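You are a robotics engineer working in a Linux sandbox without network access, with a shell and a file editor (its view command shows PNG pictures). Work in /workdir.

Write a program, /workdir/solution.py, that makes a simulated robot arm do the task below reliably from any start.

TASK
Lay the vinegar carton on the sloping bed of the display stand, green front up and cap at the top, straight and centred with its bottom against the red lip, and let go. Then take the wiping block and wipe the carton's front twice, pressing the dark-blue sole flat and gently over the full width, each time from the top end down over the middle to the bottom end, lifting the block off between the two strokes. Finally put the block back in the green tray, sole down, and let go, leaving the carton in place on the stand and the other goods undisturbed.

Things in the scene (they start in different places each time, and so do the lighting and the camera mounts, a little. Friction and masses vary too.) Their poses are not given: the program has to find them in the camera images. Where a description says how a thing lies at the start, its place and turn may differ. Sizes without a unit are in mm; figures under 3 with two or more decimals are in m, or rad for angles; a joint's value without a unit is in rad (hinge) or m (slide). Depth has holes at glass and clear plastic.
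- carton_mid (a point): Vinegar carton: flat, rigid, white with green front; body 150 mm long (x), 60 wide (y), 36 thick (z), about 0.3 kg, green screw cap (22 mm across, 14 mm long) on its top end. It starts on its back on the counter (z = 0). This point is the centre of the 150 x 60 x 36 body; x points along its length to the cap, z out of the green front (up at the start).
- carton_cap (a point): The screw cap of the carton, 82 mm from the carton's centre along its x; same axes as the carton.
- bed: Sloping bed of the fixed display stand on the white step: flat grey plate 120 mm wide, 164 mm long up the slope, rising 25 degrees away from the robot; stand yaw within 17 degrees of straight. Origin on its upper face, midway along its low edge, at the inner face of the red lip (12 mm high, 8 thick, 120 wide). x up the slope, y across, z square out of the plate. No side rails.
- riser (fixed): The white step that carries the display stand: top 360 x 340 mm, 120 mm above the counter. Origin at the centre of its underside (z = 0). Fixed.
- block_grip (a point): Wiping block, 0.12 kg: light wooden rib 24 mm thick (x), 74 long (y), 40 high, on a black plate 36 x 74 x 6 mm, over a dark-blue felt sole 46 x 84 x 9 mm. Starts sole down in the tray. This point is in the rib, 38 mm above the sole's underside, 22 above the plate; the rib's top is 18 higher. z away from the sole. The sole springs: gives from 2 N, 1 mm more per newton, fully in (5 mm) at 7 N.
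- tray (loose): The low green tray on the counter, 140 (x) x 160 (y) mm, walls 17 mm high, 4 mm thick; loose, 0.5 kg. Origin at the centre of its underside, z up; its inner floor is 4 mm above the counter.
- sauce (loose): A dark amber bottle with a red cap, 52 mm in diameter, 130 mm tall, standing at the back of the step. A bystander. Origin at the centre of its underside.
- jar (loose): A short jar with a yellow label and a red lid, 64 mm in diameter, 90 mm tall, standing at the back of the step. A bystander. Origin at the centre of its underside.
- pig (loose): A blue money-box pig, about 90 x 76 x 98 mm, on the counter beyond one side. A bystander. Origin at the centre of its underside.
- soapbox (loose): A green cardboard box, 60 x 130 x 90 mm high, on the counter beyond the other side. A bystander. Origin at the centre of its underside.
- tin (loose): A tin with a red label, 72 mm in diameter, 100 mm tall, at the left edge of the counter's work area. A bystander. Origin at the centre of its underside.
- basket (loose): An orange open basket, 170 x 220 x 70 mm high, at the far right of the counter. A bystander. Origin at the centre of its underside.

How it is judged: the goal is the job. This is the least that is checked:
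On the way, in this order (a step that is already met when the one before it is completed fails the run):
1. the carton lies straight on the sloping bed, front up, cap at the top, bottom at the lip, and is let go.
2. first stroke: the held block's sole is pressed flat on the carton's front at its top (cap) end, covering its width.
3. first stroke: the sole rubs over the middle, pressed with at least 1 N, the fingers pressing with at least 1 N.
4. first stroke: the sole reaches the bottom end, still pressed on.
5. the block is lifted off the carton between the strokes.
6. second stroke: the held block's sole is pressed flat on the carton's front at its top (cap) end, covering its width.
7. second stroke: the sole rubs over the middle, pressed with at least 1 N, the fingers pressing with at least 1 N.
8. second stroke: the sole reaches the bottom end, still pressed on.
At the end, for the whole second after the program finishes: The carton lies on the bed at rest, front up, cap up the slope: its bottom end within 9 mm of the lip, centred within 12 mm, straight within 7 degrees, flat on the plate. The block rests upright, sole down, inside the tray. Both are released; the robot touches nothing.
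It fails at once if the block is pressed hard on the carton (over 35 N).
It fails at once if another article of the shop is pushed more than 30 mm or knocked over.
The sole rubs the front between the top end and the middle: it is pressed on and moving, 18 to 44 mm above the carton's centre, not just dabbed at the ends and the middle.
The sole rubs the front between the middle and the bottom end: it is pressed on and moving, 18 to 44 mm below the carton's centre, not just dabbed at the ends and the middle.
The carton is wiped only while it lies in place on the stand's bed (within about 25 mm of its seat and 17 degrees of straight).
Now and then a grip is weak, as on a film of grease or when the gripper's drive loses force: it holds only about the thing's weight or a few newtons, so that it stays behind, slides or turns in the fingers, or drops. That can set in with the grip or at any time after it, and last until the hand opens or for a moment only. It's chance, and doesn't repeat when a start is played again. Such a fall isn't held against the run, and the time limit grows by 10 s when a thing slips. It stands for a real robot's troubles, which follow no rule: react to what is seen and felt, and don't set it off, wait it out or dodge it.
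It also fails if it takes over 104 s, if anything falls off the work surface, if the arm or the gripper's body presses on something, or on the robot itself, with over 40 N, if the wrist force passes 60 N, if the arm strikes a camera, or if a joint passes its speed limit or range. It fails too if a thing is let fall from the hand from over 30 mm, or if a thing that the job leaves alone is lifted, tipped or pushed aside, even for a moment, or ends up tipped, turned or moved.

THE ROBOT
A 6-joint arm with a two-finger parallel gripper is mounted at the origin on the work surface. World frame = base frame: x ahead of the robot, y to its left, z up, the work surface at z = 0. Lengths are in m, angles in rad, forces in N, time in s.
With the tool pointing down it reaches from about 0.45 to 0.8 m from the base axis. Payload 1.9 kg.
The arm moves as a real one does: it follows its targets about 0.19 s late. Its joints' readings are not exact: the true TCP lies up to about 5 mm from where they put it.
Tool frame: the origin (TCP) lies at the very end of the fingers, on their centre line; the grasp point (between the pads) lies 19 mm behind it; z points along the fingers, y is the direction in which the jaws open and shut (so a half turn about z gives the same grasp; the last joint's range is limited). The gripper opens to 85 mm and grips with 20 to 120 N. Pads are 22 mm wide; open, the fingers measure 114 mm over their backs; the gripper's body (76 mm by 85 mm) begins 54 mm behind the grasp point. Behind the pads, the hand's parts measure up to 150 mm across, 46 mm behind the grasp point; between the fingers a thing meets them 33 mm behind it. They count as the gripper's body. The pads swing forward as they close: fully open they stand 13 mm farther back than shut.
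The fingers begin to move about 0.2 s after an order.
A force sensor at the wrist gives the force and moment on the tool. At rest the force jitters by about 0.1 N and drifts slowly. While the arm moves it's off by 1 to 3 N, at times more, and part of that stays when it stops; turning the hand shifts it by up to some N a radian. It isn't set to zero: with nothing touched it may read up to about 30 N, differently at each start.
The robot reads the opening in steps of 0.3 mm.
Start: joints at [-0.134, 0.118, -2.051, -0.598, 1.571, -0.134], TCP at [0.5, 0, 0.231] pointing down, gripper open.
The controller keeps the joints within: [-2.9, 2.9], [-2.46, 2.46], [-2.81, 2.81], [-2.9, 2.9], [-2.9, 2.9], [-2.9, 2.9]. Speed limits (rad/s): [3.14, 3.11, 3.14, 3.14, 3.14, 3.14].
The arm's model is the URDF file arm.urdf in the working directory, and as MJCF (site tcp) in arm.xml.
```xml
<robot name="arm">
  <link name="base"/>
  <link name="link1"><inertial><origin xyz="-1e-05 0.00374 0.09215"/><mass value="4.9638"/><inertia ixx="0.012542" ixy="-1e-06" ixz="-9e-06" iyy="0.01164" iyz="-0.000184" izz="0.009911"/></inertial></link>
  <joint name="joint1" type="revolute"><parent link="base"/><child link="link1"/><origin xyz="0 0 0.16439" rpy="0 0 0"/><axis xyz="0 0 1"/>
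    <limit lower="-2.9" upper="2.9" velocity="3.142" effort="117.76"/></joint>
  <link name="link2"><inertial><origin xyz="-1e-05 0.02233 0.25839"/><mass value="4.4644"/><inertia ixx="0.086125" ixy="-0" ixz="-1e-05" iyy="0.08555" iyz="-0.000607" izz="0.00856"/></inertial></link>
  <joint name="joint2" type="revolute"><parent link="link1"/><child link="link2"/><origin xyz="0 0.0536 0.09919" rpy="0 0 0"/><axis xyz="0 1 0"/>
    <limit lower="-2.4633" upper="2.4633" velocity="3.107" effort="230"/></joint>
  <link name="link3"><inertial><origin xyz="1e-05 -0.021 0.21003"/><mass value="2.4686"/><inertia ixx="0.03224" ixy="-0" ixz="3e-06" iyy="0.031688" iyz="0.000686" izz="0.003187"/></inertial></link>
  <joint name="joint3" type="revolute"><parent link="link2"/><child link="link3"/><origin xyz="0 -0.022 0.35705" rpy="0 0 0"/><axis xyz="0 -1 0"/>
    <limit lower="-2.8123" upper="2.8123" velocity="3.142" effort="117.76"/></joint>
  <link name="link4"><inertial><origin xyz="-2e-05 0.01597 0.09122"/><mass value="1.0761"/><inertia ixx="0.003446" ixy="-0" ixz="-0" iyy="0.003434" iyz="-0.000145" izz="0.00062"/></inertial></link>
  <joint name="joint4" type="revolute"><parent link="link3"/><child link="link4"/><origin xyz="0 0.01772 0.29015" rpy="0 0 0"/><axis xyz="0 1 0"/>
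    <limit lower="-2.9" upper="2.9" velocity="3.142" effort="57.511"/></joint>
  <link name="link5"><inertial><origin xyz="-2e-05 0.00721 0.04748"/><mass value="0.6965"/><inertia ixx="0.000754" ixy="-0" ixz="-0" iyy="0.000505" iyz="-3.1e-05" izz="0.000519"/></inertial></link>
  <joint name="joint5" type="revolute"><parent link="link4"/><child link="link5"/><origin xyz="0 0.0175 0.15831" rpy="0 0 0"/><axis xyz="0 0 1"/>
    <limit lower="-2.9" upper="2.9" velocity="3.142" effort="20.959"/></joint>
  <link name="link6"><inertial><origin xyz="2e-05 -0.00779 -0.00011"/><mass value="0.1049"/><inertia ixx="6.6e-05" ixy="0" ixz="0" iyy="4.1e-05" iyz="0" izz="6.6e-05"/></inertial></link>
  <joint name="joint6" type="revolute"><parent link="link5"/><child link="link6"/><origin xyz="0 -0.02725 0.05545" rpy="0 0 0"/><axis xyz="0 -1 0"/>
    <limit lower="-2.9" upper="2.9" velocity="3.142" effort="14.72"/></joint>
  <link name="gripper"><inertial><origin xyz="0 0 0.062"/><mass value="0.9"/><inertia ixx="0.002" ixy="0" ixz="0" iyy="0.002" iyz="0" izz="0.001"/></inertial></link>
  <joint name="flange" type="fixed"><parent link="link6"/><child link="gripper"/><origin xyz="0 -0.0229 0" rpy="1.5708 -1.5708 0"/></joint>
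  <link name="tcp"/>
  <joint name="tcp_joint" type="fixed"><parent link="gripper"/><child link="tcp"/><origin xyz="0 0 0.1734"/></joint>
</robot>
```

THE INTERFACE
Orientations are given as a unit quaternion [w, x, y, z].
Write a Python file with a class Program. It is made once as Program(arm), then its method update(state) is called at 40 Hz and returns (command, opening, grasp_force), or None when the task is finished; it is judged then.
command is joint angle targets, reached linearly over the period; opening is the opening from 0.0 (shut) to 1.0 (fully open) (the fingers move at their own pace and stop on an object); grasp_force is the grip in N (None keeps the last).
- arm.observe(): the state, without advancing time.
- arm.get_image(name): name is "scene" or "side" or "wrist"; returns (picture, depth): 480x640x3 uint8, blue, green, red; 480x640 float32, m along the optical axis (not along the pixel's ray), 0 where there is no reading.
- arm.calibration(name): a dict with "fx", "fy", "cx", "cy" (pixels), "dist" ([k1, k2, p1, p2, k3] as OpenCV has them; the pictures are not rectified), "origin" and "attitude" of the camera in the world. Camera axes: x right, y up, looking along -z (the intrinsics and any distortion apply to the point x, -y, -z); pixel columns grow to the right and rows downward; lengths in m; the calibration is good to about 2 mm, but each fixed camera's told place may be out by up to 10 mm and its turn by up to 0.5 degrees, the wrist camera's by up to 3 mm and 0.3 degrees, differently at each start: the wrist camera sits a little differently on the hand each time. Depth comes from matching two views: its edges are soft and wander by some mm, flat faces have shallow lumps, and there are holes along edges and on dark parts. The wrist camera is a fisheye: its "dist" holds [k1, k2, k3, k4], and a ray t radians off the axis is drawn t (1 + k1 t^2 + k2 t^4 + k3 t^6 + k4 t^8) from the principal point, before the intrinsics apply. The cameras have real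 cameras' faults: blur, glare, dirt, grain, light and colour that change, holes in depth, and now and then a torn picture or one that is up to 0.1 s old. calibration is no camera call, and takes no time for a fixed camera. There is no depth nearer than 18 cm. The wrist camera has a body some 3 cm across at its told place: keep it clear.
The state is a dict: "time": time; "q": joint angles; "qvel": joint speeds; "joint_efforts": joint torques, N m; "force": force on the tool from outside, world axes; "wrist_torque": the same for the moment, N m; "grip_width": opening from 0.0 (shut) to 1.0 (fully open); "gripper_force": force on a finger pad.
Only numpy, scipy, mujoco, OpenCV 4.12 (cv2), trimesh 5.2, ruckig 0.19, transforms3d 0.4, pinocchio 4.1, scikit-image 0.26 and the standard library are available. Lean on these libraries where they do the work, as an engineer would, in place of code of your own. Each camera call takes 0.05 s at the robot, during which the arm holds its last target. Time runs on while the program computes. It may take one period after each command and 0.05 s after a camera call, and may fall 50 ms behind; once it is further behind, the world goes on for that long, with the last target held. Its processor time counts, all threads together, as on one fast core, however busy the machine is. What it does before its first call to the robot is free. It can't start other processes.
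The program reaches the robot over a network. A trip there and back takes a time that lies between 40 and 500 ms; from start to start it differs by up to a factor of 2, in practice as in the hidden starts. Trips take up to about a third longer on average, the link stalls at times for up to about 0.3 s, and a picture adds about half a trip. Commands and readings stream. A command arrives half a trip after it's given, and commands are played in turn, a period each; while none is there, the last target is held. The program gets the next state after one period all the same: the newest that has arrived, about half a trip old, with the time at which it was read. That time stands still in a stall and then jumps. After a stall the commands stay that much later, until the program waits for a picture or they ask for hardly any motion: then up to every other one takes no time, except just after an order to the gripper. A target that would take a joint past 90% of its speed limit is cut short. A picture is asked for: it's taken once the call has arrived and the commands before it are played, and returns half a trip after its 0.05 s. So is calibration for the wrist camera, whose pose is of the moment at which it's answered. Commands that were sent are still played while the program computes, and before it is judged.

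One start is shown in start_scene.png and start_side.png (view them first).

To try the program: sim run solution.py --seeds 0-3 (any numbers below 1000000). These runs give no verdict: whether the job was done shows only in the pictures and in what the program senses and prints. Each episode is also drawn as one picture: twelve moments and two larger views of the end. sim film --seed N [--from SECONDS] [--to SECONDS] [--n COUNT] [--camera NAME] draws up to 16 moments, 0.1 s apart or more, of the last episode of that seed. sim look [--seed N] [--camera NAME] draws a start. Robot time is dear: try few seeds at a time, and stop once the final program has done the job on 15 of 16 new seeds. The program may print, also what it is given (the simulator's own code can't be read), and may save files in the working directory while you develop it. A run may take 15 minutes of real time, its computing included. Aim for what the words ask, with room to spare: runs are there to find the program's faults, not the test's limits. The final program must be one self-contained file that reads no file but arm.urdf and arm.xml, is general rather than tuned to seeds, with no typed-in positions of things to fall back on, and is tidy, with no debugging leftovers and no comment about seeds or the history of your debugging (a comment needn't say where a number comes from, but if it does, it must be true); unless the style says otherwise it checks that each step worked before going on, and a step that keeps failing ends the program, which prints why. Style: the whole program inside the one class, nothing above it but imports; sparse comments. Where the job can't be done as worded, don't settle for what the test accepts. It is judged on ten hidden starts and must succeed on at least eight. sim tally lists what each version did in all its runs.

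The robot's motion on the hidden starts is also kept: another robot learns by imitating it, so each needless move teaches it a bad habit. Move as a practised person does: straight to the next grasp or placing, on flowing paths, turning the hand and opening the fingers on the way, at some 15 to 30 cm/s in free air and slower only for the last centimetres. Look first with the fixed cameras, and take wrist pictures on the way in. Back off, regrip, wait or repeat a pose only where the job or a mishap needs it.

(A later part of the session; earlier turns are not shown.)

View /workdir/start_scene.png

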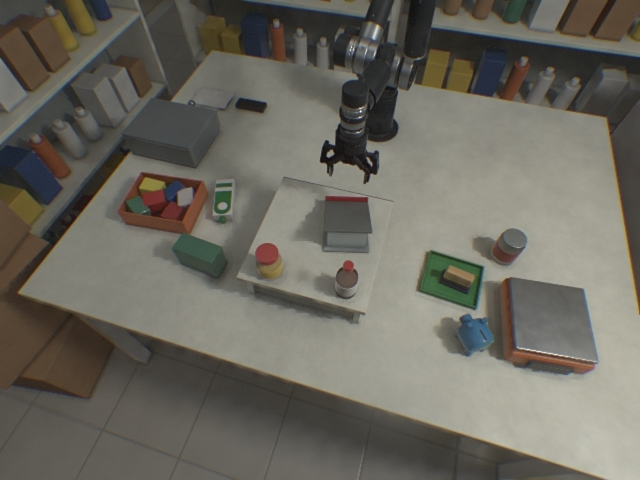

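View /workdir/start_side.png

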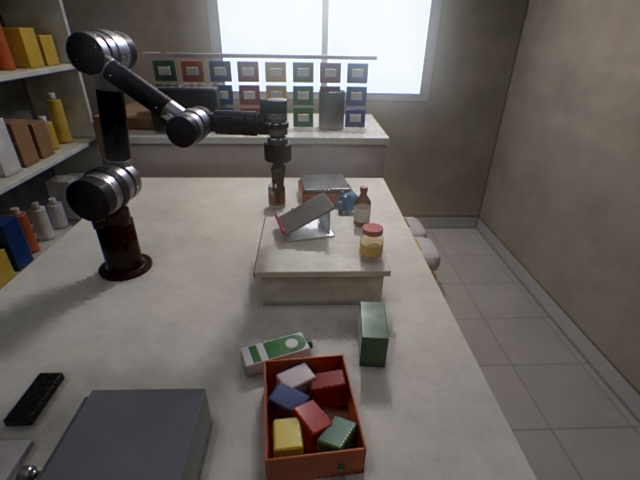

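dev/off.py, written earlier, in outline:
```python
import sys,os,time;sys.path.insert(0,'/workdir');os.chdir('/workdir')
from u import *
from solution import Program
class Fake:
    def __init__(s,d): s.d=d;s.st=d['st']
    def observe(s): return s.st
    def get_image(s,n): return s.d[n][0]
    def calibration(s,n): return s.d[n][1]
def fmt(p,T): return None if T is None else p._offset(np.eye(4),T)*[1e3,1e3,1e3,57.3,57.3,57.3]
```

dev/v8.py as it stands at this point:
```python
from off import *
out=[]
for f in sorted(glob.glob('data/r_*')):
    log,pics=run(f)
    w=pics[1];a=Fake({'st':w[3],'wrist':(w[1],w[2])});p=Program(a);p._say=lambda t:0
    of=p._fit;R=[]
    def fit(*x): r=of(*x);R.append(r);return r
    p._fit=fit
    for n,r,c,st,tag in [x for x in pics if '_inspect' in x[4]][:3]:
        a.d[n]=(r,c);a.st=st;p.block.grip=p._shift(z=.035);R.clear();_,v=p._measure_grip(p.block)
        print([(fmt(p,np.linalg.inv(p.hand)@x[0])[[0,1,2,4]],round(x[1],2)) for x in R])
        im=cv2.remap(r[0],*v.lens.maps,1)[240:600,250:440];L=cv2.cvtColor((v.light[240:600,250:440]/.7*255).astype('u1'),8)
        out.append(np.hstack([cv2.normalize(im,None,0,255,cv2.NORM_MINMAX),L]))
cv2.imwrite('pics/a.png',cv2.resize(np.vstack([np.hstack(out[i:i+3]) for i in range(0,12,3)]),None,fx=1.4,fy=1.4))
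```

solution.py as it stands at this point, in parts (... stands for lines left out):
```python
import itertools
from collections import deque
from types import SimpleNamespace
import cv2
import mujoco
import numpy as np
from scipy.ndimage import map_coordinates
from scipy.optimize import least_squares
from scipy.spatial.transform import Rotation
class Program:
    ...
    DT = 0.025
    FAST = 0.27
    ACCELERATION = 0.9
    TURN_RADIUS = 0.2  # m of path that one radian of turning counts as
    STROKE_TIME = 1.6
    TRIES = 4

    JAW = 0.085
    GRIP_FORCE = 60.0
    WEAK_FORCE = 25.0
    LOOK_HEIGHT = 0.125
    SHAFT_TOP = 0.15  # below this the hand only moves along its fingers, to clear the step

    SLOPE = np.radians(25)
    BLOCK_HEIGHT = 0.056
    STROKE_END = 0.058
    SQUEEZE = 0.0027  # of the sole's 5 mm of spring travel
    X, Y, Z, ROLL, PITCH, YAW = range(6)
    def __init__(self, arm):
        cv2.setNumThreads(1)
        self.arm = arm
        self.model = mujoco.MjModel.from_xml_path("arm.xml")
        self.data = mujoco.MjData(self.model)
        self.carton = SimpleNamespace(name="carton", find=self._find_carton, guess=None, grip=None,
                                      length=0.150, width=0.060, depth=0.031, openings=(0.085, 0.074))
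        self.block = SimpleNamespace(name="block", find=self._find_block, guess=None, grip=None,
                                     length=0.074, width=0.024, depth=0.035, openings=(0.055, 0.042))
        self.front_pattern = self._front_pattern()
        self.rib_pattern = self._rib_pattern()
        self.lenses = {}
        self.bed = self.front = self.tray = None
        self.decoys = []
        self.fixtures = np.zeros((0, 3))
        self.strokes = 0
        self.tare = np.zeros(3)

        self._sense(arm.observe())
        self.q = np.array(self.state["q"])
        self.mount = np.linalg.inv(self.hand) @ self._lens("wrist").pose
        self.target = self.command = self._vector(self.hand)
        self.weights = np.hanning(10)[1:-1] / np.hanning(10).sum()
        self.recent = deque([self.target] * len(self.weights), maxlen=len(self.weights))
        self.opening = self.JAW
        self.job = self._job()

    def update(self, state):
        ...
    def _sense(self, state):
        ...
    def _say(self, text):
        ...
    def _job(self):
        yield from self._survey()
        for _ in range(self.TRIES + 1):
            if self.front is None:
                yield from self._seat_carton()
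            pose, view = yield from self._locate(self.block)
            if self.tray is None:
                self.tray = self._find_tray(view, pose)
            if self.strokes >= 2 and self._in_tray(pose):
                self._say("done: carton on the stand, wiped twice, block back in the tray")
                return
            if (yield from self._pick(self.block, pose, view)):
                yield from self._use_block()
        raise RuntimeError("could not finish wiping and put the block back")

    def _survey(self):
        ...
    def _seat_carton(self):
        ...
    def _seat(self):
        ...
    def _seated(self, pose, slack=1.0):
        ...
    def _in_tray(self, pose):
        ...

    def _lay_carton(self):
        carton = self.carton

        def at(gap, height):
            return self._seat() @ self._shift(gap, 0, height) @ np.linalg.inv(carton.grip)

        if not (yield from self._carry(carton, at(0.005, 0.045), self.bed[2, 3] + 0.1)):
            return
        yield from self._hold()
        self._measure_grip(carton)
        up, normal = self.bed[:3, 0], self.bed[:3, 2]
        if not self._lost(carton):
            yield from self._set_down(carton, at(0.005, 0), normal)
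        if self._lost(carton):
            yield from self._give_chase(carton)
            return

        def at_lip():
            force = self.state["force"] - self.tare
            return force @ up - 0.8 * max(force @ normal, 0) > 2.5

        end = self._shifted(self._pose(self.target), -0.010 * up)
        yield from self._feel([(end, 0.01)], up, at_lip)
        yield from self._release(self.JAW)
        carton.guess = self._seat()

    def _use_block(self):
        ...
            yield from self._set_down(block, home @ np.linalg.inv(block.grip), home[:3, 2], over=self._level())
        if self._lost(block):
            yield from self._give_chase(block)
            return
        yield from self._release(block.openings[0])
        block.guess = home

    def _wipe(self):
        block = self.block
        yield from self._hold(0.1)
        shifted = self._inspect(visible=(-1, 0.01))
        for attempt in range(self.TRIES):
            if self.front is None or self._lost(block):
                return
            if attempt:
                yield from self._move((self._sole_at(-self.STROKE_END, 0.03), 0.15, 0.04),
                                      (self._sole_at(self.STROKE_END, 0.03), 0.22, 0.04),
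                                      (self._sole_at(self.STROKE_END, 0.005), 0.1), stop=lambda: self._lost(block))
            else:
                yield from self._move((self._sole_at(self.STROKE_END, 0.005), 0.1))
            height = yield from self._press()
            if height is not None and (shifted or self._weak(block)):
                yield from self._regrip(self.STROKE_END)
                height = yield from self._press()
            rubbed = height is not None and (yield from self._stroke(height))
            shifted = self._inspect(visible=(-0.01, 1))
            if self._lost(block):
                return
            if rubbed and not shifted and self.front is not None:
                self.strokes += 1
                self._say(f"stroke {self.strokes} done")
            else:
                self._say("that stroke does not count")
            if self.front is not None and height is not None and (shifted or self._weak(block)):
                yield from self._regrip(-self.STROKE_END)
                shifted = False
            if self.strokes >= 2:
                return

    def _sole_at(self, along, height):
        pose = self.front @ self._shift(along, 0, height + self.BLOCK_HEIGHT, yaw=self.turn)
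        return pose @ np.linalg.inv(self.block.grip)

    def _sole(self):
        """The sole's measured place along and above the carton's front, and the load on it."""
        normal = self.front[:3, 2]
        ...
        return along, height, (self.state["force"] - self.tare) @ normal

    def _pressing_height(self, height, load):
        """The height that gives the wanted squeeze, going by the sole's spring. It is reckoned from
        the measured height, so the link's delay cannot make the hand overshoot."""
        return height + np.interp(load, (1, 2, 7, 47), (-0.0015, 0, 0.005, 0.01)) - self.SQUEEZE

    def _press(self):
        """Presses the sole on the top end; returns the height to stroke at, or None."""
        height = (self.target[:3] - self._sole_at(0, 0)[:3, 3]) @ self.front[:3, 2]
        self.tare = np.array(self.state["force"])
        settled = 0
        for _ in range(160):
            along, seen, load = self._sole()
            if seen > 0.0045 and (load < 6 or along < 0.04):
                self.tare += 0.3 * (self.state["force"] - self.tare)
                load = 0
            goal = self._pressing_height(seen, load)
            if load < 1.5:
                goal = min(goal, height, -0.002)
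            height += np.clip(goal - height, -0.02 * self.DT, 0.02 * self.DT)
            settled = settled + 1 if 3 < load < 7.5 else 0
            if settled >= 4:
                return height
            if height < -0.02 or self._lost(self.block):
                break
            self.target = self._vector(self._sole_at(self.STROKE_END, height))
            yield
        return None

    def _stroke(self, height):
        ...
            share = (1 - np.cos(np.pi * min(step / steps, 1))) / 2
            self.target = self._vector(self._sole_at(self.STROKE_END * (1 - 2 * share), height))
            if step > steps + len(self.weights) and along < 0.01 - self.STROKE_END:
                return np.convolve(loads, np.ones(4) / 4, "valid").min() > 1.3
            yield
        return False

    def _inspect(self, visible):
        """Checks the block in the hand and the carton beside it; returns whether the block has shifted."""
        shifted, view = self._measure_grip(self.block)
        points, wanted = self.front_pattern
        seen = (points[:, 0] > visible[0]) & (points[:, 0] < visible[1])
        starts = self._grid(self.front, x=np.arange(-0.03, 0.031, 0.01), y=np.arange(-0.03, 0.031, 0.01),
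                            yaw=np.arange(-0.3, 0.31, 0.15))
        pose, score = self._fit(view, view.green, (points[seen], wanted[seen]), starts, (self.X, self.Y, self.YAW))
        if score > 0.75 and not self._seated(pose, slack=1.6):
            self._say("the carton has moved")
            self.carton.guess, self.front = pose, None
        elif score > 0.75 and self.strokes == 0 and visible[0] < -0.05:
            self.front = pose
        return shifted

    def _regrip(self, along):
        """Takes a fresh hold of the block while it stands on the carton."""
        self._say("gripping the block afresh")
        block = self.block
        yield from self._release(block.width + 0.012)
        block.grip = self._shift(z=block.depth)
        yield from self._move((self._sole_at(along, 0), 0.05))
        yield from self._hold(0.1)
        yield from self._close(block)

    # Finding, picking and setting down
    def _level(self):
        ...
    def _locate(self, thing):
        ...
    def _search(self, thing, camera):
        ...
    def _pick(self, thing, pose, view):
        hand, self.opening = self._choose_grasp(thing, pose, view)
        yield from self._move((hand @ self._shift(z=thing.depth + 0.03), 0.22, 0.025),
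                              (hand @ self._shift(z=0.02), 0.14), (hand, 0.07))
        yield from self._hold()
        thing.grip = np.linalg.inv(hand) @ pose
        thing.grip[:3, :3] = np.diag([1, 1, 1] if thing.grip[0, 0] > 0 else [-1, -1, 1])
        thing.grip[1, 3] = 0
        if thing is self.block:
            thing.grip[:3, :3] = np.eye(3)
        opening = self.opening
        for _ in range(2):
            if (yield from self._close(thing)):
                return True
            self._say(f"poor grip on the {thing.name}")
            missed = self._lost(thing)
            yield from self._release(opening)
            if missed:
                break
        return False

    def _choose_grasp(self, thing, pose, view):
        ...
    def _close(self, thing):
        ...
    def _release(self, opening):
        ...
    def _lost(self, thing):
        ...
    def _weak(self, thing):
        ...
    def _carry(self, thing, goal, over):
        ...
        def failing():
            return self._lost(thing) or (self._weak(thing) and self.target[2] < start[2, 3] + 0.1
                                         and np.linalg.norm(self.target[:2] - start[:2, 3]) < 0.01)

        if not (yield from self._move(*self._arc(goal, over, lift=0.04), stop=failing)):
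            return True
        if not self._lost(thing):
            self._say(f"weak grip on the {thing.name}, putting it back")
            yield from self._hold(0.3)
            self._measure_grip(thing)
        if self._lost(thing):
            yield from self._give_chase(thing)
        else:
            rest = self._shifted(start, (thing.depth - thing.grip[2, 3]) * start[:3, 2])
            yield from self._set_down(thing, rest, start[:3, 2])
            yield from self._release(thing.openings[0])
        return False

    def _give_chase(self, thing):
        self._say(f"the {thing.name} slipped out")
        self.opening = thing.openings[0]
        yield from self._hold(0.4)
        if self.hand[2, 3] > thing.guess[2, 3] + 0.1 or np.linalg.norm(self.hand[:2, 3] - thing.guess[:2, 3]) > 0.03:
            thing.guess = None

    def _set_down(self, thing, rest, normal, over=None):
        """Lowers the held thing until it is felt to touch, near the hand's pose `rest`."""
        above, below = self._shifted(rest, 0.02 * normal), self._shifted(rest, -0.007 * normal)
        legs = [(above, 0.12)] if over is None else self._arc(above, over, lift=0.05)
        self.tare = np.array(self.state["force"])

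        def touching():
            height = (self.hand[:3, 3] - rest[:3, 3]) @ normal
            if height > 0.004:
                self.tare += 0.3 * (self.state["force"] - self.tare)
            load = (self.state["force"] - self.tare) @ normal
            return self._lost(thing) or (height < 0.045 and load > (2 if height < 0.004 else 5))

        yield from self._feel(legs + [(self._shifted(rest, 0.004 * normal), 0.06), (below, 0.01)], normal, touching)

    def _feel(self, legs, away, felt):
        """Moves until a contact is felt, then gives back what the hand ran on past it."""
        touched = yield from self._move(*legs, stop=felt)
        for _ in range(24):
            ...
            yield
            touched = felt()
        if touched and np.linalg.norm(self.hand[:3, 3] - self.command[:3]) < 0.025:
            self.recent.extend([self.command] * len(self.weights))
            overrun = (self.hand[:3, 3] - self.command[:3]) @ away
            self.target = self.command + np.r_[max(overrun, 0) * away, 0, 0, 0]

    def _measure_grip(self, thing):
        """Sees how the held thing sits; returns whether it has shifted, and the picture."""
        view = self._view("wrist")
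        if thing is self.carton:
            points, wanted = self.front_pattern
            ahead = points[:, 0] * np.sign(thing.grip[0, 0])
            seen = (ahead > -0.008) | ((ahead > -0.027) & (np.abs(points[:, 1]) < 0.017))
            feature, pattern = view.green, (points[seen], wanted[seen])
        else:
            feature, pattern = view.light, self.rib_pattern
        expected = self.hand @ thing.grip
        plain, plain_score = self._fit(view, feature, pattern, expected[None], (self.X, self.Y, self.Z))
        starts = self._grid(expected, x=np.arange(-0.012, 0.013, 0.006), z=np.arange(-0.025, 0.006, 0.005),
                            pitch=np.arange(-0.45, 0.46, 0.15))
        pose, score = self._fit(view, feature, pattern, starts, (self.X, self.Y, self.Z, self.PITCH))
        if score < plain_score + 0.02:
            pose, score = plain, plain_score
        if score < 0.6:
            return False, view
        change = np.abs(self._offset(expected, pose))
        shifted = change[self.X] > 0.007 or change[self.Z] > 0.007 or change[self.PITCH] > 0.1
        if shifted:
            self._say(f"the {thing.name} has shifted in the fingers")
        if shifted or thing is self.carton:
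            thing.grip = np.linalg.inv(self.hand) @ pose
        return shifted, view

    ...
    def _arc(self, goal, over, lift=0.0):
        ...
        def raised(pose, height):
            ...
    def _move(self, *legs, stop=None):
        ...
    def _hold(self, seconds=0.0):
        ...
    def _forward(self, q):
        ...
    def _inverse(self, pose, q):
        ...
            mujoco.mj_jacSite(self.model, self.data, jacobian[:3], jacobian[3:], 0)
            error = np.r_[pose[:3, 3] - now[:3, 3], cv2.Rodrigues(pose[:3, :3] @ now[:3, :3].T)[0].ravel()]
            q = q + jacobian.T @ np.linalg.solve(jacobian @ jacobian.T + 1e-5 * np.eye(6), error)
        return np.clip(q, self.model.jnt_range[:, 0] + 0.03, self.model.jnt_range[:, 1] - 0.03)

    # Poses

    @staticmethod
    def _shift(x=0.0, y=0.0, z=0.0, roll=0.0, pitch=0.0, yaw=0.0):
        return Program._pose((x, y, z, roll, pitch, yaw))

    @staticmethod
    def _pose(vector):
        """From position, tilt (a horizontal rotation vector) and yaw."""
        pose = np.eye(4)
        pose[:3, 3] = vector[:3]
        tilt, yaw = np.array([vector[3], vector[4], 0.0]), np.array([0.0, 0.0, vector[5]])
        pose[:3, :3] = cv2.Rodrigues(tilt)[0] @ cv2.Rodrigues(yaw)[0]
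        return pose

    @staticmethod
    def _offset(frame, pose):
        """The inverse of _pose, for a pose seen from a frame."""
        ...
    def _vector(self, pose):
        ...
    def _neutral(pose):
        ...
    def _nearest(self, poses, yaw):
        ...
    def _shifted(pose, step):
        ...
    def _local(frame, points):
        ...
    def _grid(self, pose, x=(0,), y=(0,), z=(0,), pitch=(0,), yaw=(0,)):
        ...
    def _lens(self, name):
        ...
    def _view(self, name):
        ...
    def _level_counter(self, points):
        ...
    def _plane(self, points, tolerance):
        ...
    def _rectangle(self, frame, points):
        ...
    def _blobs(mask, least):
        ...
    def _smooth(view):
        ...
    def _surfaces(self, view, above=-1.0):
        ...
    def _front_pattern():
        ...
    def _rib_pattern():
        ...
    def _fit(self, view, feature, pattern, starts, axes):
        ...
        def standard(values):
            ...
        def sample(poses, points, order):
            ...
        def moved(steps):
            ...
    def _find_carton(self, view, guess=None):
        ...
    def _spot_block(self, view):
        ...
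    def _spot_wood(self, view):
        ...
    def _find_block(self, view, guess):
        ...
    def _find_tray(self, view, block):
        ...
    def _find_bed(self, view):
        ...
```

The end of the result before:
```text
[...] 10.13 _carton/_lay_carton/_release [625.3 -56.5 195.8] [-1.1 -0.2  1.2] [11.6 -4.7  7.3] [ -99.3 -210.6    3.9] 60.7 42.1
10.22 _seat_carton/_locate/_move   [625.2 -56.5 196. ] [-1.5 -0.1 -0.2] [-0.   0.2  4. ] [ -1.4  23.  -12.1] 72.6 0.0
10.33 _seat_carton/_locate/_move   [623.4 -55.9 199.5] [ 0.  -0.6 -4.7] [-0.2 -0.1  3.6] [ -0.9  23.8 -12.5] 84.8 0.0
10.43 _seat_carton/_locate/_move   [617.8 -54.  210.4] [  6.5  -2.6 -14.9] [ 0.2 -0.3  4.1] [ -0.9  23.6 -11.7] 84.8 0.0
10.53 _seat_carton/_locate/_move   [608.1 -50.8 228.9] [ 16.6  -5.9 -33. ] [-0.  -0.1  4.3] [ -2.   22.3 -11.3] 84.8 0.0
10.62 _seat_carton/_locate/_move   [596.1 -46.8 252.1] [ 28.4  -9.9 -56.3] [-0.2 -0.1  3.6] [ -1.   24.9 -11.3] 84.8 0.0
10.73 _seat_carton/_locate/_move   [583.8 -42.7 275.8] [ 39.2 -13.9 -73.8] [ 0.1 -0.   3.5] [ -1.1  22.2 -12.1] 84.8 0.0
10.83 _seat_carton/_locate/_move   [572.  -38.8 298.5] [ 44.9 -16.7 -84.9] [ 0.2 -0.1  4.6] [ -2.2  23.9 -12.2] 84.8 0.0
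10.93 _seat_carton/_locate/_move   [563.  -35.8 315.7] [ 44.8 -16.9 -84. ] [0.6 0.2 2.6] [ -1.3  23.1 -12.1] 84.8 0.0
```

```bash
cd /workdir; python - <<'E'
s=open('solution.py').read()
def rep(a,b,n=1):
    global s
    assert s.count(a)==n,(a,s.count(a));s=s.replace(a,b)
def between(a,b,new):
    global s
    i=s.index(a);j=s.index(b,i);s=s[:i]+new+s[j:]
rep("GRIP_FORCE = 60.0","GRIP_FORCE = 50.0");rep("WEAK_FORCE = 25.0","WEAK_FORCE = 35.0")
between("    def _measure_grip(","    # Motion",'''    def _see_held_carton(self):
        """Updates how the carton sits in the fingers."""
        view, grip = self._view("wrist"), self.carton.grip
        points, wanted = self.front_pattern
        ahead = points[:, 0] * np.sign(grip[0, 0])
        seen = (ahead > -0.008) | ((ahead > -0.027) & (np.abs(points[:, 1]) < 0.017))
        starts = self._grid(self.hand @ grip, x=np.arange(-0.012, 0.013, 0.006), z=np.arange(-0.025, 0.006, 0.005),
                            pitch=np.arange(-0.45, 0.46, 0.15))
        pose, score = self._fit(view, view.green, (points[seen], wanted[seen]), starts,
                                (self.X, self.Y, self.Z, self.PITCH))
        if score > 0.75:
            self.carton.grip = np.linalg.inv(self.hand) @ pose
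            if np.any(np.abs(self._offset(grip, self.carton.grip)) > np.repeat([0.008, 0.08], 3)):
                self._say("the carton has shifted in the fingers")

    def _block_shifted(self, view):
        """Whether the foot of the held rib has moved in the wrist picture."""
        expected = self.hand @ self._shift(self.block.foot, z=self.block.depth)
        starts = self._grid(expected, x=np.arange(-0.016, 0.017, 0.002), y=(-0.002, 0, 0.002))
        pose, score = self._fit(view, view.light, self.rib_pattern, starts, (self.X, self.Y))
        change = self._offset(expected, pose)[self.X] if score > 0.6 else 0
        self.block.foot += change
        if abs(change) > 0.004:
            self._say("the block has shifted in the fingers")
        return abs(change) > 0.004

''')
between("    @staticmethod\n    def _rib_pattern","    def _fit(",'''    @staticmethod
    def _rib_pattern():
        """Points in the plane of the rib's near end, around its foot, and whether each is on the wood."""
        z, y = (a.ravel() for a in np.meshgrid(np.arange(-58, -24, 1.5), np.arange(-15.5, 16, 1.0)))
        return np.c_[37 + 0 * z, y, z] / 1000, np.tanh(np.minimum(11.7 - np.abs(y), (z + 40) / 3) / 0.8)

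''')
rep("        self._measure_grip(carton)\n","        self._see_held_carton()\n")
rep("at(0.005, 0.045)","at(0.004, 0.045)");rep("at(0.005, 0)","at(0.004, 0)");rep("-0.010 * up","-0.011 * up")
between("    def _wipe(self):","    def _sole_at(",'''    def _wipe(self):
        block = self.block
        yield from self._hold(0.2)
        shifted = self._inspect(at_top=True)
        for attempt in range(self.TRIES):
            if self.front is None or self._lost(block):
                return
            back = [(self._sole_at(-self.STROKE_END, 0.03), 0.15, 0.04),
                    (self._sole_at(self.STROKE_END, 0.03), 0.22, 0.04)] if attempt else []
            if not shifted:
                yield from self._move(*back, (self._sole_at(self.STROKE_END, 0.006), 0.08),
                                      stop=lambda: self._lost(block))
            height = yield from self._press(0.04 if shifted else 0.0045)
            if height is not None and (shifted or height > 0.002 or self._weak(block)):
                yield from self._regrip(self.STROKE_END)
                height = yield from self._press(0.0045)
            if height is None:
                return
            rubbed = yield from self._stroke(height)
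            if self._lost(block):
                return
            shifted = self._inspect(at_top=False)
            if rubbed and self.front is not None:
                self.strokes += 1
                self._say(f"stroke {self.strokes} done")
            else:
                self._say("that stroke does not count")
            if self.front is not None and (shifted or self._weak(block)):
                yield from self._regrip(-self.STROKE_END)
                shifted = False
            if self.strokes >= 2:
                return

''')
rep('''    def _press(self):
        """Presses the sole on the top end; returns the height to stroke at, or None."""''','''    def _press(self, free):
        """Presses the sole on the top end; returns the height to stroke at, or None.
        Above the height `free` the sole is taken to touch nothing, which zeroes the force."""''')
rep("for _ in range(160):","for _ in range(240):")
rep("if seen > 0.0045 and (load < 6 or along < 0.04):","if seen > free and (load < 5 or along < 0.04):")
rep("goal = min(goal, height, -0.002)","goal = min(goal, height, -0.002 if height < 0.007 and free < 0.007 else 1)")
between("    def _inspect(","    def _regrip(",'''    def _inspect(self, at_top):
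        """Checks the carton beside the held block; returns whether the block has shifted in the hand."""
        view = self._view("wrist")
        points, wanted = self.front_pattern
        seen = points[:, 0] < 0.01 if at_top else points[:, 0] > -0.01
        starts = self._grid(self.front, x=np.arange(-0.03, 0.031, 0.01), y=np.arange(-0.03, 0.031, 0.01),
                            yaw=np.arange(-0.3, 0.31, 0.15))
        pose, score = self._fit(view, view.green, (points[seen], wanted[seen]), starts, (self.X, self.Y, self.YAW))
        if score > 0.75 and not self._seated(pose, slack=1.7):
            self._say("the carton has moved")
            self.carton.guess, self.front = pose, None
        elif score > 0.75 and at_top:
            self.front = self.front @ self._shift(y=self._offset(self.front, pose)[self.Y])
        return self._block_shifted(view)

''')
rep('''        block.grip = self._shift(z=block.depth)
        yield from self._move((self._sole_at(along, 0), 0.05))
''','''        yield from self._move((self._sole_at(along, 0), 0.05))
''')
rep('''        yield from self._move((hand @ self._shift(z=thing.depth + 0.03), 0.22, 0.025),
                              (hand @ self._shift(z=0.02), 0.14), (hand, 0.07))''','''        roomy = self.opening - thing.width - 2 * abs(self._offset(pose, hand)[self.Y]) > 0.022
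        yield from self._move((hand @ self._shift(z=thing.depth + 0.04), 0.22, 0.025),
                              (hand @ self._shift(z=0.02), 0.14 if roomy else 0.08), (hand, 0.07))''')
rep('''        thing.grip = np.linalg.inv(hand) @ pose
        thing.grip[:3, :3] = np.diag([1, 1, 1] if thing.grip[0, 0] > 0 else [-1, -1, 1])
        thing.grip[1, 3] = 0
        if thing is self.block:
            thing.grip[:3, :3] = np.eye(3)
''','''        held = np.linalg.inv(hand) @ pose
        backwards = thing is self.carton and held[0, 0] < 0
        thing.grip, thing.foot = self._shift(held[0, 3], 0, thing.depth, yaw=np.pi * backwards), held[0, 3]
''')
rep('''            yield from self._hold(0.3)
            self._measure_grip(thing)
        if self._lost(thing):
            yield from self._give_chase(thing)
        else:
            rest = self._shifted(start, (thing.depth - thing.grip[2, 3]) * start[:3, 2])
            yield from self._set_down(thing, rest, start[:3, 2])
            yield from self._release(thing.openings[0])
''','''            yield from self._set_down(thing, start, start[:3, 2])
        if self._lost(thing):
            yield from self._give_chase(thing)
        else:
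            yield from self._release(thing.openings[0])
''')
rep("(self._shifted(rest, 0.004 * normal), 0.06), (below, 0.01)]","(self._shifted(rest, 0.004 * normal), 0.05), (below, 0.008)]")
open('solution.py','w').write(s)
E
cd dev; cat > v8.py <<'E'
from off import *
for f in sorted(glob.glob('data/r_*')):
    log,pics=run(f)
    w=pics[1];a=Fake({'st':w[3],'wrist':(w[1],w[2])});p=Program(a);p._say=lambda t:0
    of=p._fit;R=[]
    def fit(*x): r=of(*x);R.append(r);return r
    p._fit=fit
    for n,r,c,st,tag in [x for x in pics if '_inspect' in x[4]][:6]:
        a.d[n]=(r,c);a.st=st;p.block.foot=0;R.clear();p._block_shifted(p._view(n))
        print(*[(fmt(p,np.linalg.inv(p.hand)@x[0])[[0,1]],round(float(x[1]),2)) for x in R],end=' ')
    print()
E
python v8.py
```

```text
(array([-0.3, -0.3]), 0.97) (array([ 7.3, -0.5]), 0.97) (array([ 7.4, -0.5]), 0.97) (array([ 7.6, -0.7]), 0.97) (array([ 7.5, -0.5]), 0.97) (array([-0.8, -0.9]), 0.97) 
(array([-1.9, -1.3]), 0.94) (array([-1.8, -1.2]), 0.93) (array([-1.8, -1.1]), 0.93) 
(array([-1.4,  0.2]), 0.98) (array([-1.5,  0.3]), 0.98) (array([-0.9,  0.1]), 0.98) (array([-0.8,  0.1]), 0.98) (array([-0.7,  0.1]), 0.98) (array([ 0.2, -0.3]), 0.97) 
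(array([-1.7, -0.6]), 0.97) (array([-1.8, -0.6]), 0.97) (array([-0.7, -1.4]), 0.97) (array([-0.9, -1.3]), 0.98) (array([-0.7, -1.3]), 0.97) (array([ 0.2, -1.6]), 0.97)
```

```bash
cd /workdir; cat > dev/ed.py <<'E'
s=open('/workdir/solution.py').read()
def rep(a,b,n=1):
    global s
    assert s.count(a)==n,(a,s.count(a));s=s.replace(a,b)
def between(a,b,new):
    global s
    i=s.index(a);j=s.index(b,i);s=s[:i]+new+s[j:]
def save(): open('/workdir/solution.py','w').write(s)
E
cd dev; python - <<'E'
from ed import *
between("    def _block_shifted(","    # Motion",'''    def _rib_slip(self, view):
        """How far the foot of the held rib appears to have moved along the hand's x."""
        expected = self.hand @ self.block.grip
        starts = self._grid(expected, x=np.arange(-0.016, 0.017, 0.002), y=(-0.002, 0, 0.002))
        pose, score = self._fit(view, view.light, self.rib_pattern, starts, (self.X, self.Y))
        return self._offset(expected, pose)[self.X] if score > 0.7 else 0.0

''')
rep("        return self._block_shifted(view)\n",'''        shifted = abs(self._rib_slip(view)) > 0.0045
        if shifted:
            self._say("the block has shifted in the fingers")
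        return shifted
''')
rep('''        yield from self._hold(0.1)
        yield from self._close(block)
''','''        yield from self._hold(0.1)
        if (yield from self._close(block)):
            block.grip[0, 3] += self._rib_slip(self._view("wrist"))
            yield from self._move((self._sole_at(along, 0), 0.05))
''')
rep("thing.grip, thing.foot = self._shift(held[0, 3], 0, thing.depth, yaw=np.pi * backwards), held[0, 3]","thing.grip = self._shift(held[0, 3], 0, thing.depth, yaw=np.pi * backwards)")
rep("self._press(0.04 if shifted else 0.0045)","self._press(wary=shifted)");rep("self._press(0.0045)","self._press(wary=True)")
rep('''    def _press(self, free):
        """Presses the sole on the top end; returns the height to stroke at, or None.
        Above the height `free` the sole is taken to touch nothing, which zeroes the force."""''','''    def _press(self, wary):
        """Presses the sole on the top end; returns the height to stroke at, or None.
        When `wary`, the hand starts from rest and the contact may come at any height."""''')
rep("        self.tare = np.array(self.state[\"force\"])\n        settled = 0","        if not wary or height > 0.02:\n            self.tare = np.array(self.state[\"force\"])\n        settled = 0")
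rep("if seen > free and (load < 5 or along < 0.04):","if not wary and seen > 0.0045 and (load < 5 or along < 0.04):")
rep("goal = min(goal, height, -0.002 if height < 0.007 and free < 0.007 else 1)","goal = min(goal, height) if wary else min(goal, height, -0.002)")
between("    def _give_chase(","    def _set_down(",'''    def _give_chase(self, thing):
        """Opens the empty hand and decides where to look for what it lost."""
        self._say(f"the {thing.name} slipped out")
        places = [thing.guess, self._seat()] if thing is self.carton else [thing.guess, self.tray]
        if thing is self.block and np.linalg.norm(self.hand[:2, 3] - self._seat()[:2, 3]) < 0.1:
            places.append(self._seat() @ self._shift(z=self.BLOCK_HEIGHT, yaw=np.pi / 2))
            self.carton_in_doubt = True
        thing.guess = next((pose for pose in places if np.linalg.norm(self.hand[:2, 3] - pose[:2, 3]) < 0.08), None)
        self.opening = thing.openings[0]
        yield from self._hold(0.4)

''')
rep('''            if self.strokes >= 2 and self._in_tray(pose):
''','''            if self.strokes >= 2 and self._in_tray(pose):
                if self.carton_in_doubt:
                    yield from self._seat_carton()
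''')
rep("        self.strokes = 0\n","        self.strokes, self.turn, self.carton_in_doubt = 0, 0.0, False\n")
rep("            self.front = self.front @ self._shift(y=self._offset(self.front, pose)[self.Y])\n","            self.front = self.front @ self._shift(y=self._offset(self.front, pose)[self.Y])\n            self.carton_in_doubt = False\n")
save()
E
cd ..; mkdir data/old; mv data/r_* data/old; sim run dev/logged.py --seeds 8-15
```

```text
seed 8: ran (35.31 s, 0.28 s of it while the program computed)
  peaks (forces smoothed over 0.04 s; joint_speed as a share of its limit): {'wrist_N': 17.19, 'joint_speed': 0.3}
  printed:
    /workdir/data/r_1799218776939930235.pkl
           grasp carton [510.4, 375.8, 39.6, 0.1, -0.2, -23.2] [0.0, 0.0, -31.0, -0.0, -0.0, -0.0] 0.085
           seat err [-0.4, -1.3, 0.4, -0.0, -0.1, 0.1]
     12.0 s: carton seated
           grasp block [477.2, -363.8, 62.9, 0.0, -0.1, 99.3] [0.0, 0.0, -35.0, 0.0, -0.0, 180.0] 0.055
           seat err [3.8, -1.6, 0.4, -0.0, -0.1, 0.5]
           stroke h -3.8 load 3.0..5.8 mean 4.3 True
           seat err [-1.0, -2.8, 0.4, -0.0, -0.1, -0.1]
     24.2 s: stroke 1 done
           stroke h -3.1 load 3.2..5.7 mean 4.5 True
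           seat err [0.0, -2.8, 0.4, -0.0, -0.1, -0.1]
     28.3 s: stroke 2 done
           tray err [0.7, -1.2, 1.7, -0.6, -0.0, -0.3]
     34.0 s: done: carton on the stand, wiped twice, block back in the tray
seed 9: ran (34.1 s, 0.05 s of it while the program computed)
  peaks (forces smoothed over 0.04 s; joint_speed as a share of its limit): {'wrist_N': 14.86, 'joint_speed': 0.42}
  printed:
    /workdir/data/r_1799218777105680331.pkl
           grasp carton [536.3, -299.1, 40.5, -0.2, -0.6, -20.2] [0.0, -0.0, -31.0, -0.0, -0.0, -0.0] 0.085
           seat err [-0.5, -1.3, 0.5, -0.4, -0.4, -0.1]
     11.7 s: carton seated
           grasp block [504.1, 315.8, 63.2, 0.1, -0.4, 75.6] [-0.0, 0.0, -35.0, -0.0, -0.0, 0.0] 0.055
           seat err [2.5, -0.5, 0.5, -0.4, -0.4, -0.4]
           stroke h -4.0 load 2.9..6.2 mean 5.1 True
           seat err [-2.2, 1.2, 0.5, -0.4, -0.4, -0.1]
     23.2 s: stroke 1 done
           stroke h -3.2 load 2.4..5.9 mean 4.5 True
           seat err [-1.7, 1.1, 0.5, -0.4, -0.4, -0.2]
     27.5 s: stroke 2 done
           tray err [-0.5, -1.3, 2.2, -0.7, -0.2, -0.0]
     32.7 s: done: carton on the stand, wiped twice, block back in the tray
seed 10: ran (36.36 s, 0.15 s of it while the program computed)
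  peaks (forces smoothed over 0.04 s; joint_speed as a share of its limit): {'wrist_N': 21.59, 'joint_speed': 0.37}
  printed:
    /workdir/data/r_1799218776850625156.pkl
           grasp carton [522.9, 326.6, 36.6, 0.3, -0.3, 11.5] [0.0, 0.0, -31.0, -0.0, -0.0, -0.0] 0.085
           seat err [-0.2, 1.1, 0.5, -0.0, -0.2, -0.1]
     12.6 s: carton seated
           grasp block [519.2, -342.2, 59.9, 0.3, -0.5, 114.0] [-0.0, 0.0, -35.0, 0.0, -0.0, 180.0] 0.055
           seat err [5.2, 0.5, 0.5, -0.0, -0.2, -0.3]
           stroke h -4.3 load 3.7..5.8 mean 4.9 True
           seat err [2.2, -0.5, 0.5, -0.0, -0.2, 0.3]
     24.5 s: stroke 1 done
           stroke h -4.4 load 3.4..6.0 mean 4.7 True
           seat err [3.4, -0.2, 0.5, -0.0, -0.2, 0.4]
     29.1 s: stroke 2 done
           tray err [2.0, -6.3, 1.9, -0.1, 0.2, 0.3]
     35.0 s: done: carton on the stand, wiped twice, block back in the tray
seed 11: ran (42.22 s, 0.15 s of it while the program computed)
  peaks (forces smoothed over 0.04 s; joint_speed as a share of its limit): {'wrist_N': 24.93, 'joint_speed': 0.32}
  printed:
    /workdir/data/r_1799218777351321853.pkl
           grasp carton [448.4, 312.8, 37.1, -0.1, -0.2, -12.2] [-0.0, -0.0, -31.0, -0.0, -0.0, 0.0] 0.085
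           seat err [-0.5, -1.8, 0.6, -0.1, 0.1, 0.1]
     12.9 s: carton seated
           grasp block [459.9, -362.6, 59.2, -0.2, -0.6, 61.6] [0.0, 0.0, -35.0, 0.0, -0.0, 180.0] 0.055
           seat err [1.2, 2.8, 0.6, -0.1, 0.1, 0.3]
           stroke h -5.2 load 2.4..6.2 mean 4.7 True
           seat err [-0.2, 1.3, 0.6, -0.1, 0.1, 0.2]
     25.8 s: stroke 1 done
           stroke h -4.4 load 0.5..6.0 mean 4.3 False
           seat err [-1.1, 1.2, 0.6, -0.1, 0.1, 0.2]
     30.3 s: that stroke does not count
           stroke h -5.4 load 3.3..5.7 mean 4.6 True
           seat err [-0.7, 1.2, 0.6, -0.1, 0.1, 0.2]
     35.0 s: stroke 2 done
           tray err [2.2, -1.5, 3.0, -0.6, -0.2, 1.6]
     40.8 s: done: carton on the stand, wiped twice, block back in the tray
seed 12: ran (35.33 s, 0.05 s of it while the program computed)
  peaks (forces smoothed over 0.04 s; joint_speed as a share of its limit): {'wrist_N': 20.27, 'joint_speed': 0.4}
  printed:
    /workdir/data/r_1799218825296540424.pkl
           grasp carton [489.8, 270.2, 40.1, 0.2, -0.3, -29.9] [0.0, -0.0, -31.0, -0.0, -0.0, 0.0] 0.085
           seat err [-0.8, 2.2, 0.6, 0.0, -0.3, -0.1]
     12.6 s: carton seated
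           grasp block [520.9, -267.9, 63.7, 0.2, 0.3, 87.8] [0.0, 0.0, -35.0, 0.0, -0.0, 180.0] 0.055
           seat err [-0.1, -0.3, 0.6, 0.0, -0.3, -0.0]
           stroke h -4.2 load 3.5..6.0 mean 4.8 True
           seat err [-3.2, -0.6, 0.5, 0.0, -0.3, 0.0]
     24.0 s: stroke 1 done
           stroke h -4.1 load 3.7..5.6 mean 4.8 True
           seat err [-3.4, -0.6, 0.5, 0.0, -0.3, 0.0]
     28.3 s: stroke 2 done
           tray err [-0.1, -0.2, 2.9, -0.2, -0.1, 0.2]
     34.0 s: done: carton on the stand, wiped twice, block back in the tray
seed 13: ran (35.39 s, 0.16 s of it while the program computed)
  peaks (forces smoothed over 0.04 s; joint_speed as a share of its limit): {'wrist_N': 20.15, 'joint_speed': 0.29}
  printed:
    /workdir/data/r_1799218825358283914.pkl
           grasp carton [482.8, -313.4, 39.3, -0.4, -0.5, -8.4] [0.0, -0.0, -31.0, -0.0, 0.0, 0.0] 0.085
           seat err [-0.5, 1.5, 0.8, -0.4, -0.5, 0.0]
     12.0 s: carton seated
           grasp block [536.5, 254.6, 62.6, 0.4, -0.5, 101.8] [-0.0, 0.0, -35.0, -0.0, 0.0, 0.0] 0.055
           seat err [2.4, 1.5, 0.8, -0.4, -0.5, -0.2]
           stroke h -3.8 load 3.0..5.6 mean 4.5 True
           seat err [-0.3, 3.3, 0.8, -0.4, -0.5, 0.0]
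     24.2 s: stroke 1 done
           stroke h -3.3 load 3.1..6.1 mean 4.6 True
           seat err [-0.8, 3.4, 0.8, -0.4, -0.5, 0.1]
     28.5 s: stroke 2 done
           tray err [-1.7, -2.2, 2.2, -0.9, -0.4, -0.2]
     34.0 s: done: carton on the stand, wiped twice, block back in the tray
seed 14: ran (36.18 s, 0.11 s of it while the program computed)
  peaks (forces smoothed over 0.04 s; joint_speed as a share of its limit): {'wrist_N': 21.78, 'joint_speed': 0.33}
  printed:
    /workdir/data/r_1799218826196671770.pkl
           grasp carton [429.1, 310.2, 38.9, 0.3, -0.2, 8.7] [-0.0, -0.0, -31.0, 0.0, 0.0, 0.0] 0.085
           seat err [-1.1, 1.1, 0.7, 0.0, -0.2, -0.3]
     12.6 s: carton seated
           grasp block [554.5, -310.8, 63.0, -0.2, -0.4, 78.1] [-0.0, 0.0, -35.0, -0.0, -0.0, 180.0] 0.055
           seat err [2.0, 2.7, 0.7, 0.0, -0.2, -0.3]
           stroke h -3.0 load 3.1..6.1 mean 4.7 True
           seat err [-0.8, 1.9, 0.7, 0.0, -0.2, -0.2]
     24.9 s: stroke 1 done
           stroke h -2.5 load 3.5..6.0 mean 4.6 True
           seat err [-0.9, 1.9, 0.7, 0.0, -0.2, -0.1]
     29.1 s: stroke 2 done
           tray err [0.7, 0.6, 1.6, -0.6, -0.0, 1.5]
     34.8 s: done: carton on the stand, wiped twice, block back in the tray
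seed 15: ran (36.18 s)
  peaks (forces smoothed over 0.04 s; joint_speed as a share of its limit): {'wrist_N': 43.17, 'joint_speed': 0.38}
  printed:
    /workdir/data/r_1799218835031640278.pkl
           grasp carton [489.1, -344.8, 41.0, -0.1, 0.1, 27.4] [0.0, 0.0, -31.0, -0.0, 0.0, -0.0] 0.085
           seat err [-0.8, 0.7, 0.3, 0.0, 0.1, -0.6]
     13.6 s: carton seated
           grasp block [469.6, 369.0, 64.8, -0.3, 0.2, 84.6] [0.0, -0.0, -35.0, -0.0, -0.0, 0.0] 0.055
           seat err [-0.5, -3.3, 0.3, 0.0, 0.1, -0.9]
           stroke h -3.3 load 1.7..6.2 mean 4.3 True
           seat err [-5.9, -1.4, 0.3, 0.0, 0.1, -0.9]
     25.1 s: stroke 1 done
           stroke h -3.0 load 0.6..5.1 mean 4.1 True
           seat err [-5.6, -1.3, 0.3, 0.0, 0.1, -0.9]
     29.2 s: stroke 2 done
           tray err [-0.2, 2.3, 1.8, -0.8, 0.2, 0.8]
     34.8 s: done: carton on the stand, wiped twice, block back in the tray
seed 8 drawn, picture: /workdir/pics/film_54_8.png
seed 9 drawn, picture: /workdir/pics/film_54_9.png
seed 10 drawn, picture: /workdir/pics/film_54_10.png
seed 11 drawn, picture: /workdir/pics/film_54_11.png
seed 12 drawn, picture: /workdir/pics/film_54_12.png
seed 13 drawn, picture: /workdir/pics/film_54_13.png
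seed 14 drawn, picture: /workdir/pics/film_54_14.png
seed 15 drawn, picture: /workdir/pics/film_54_15.png
8 run
```

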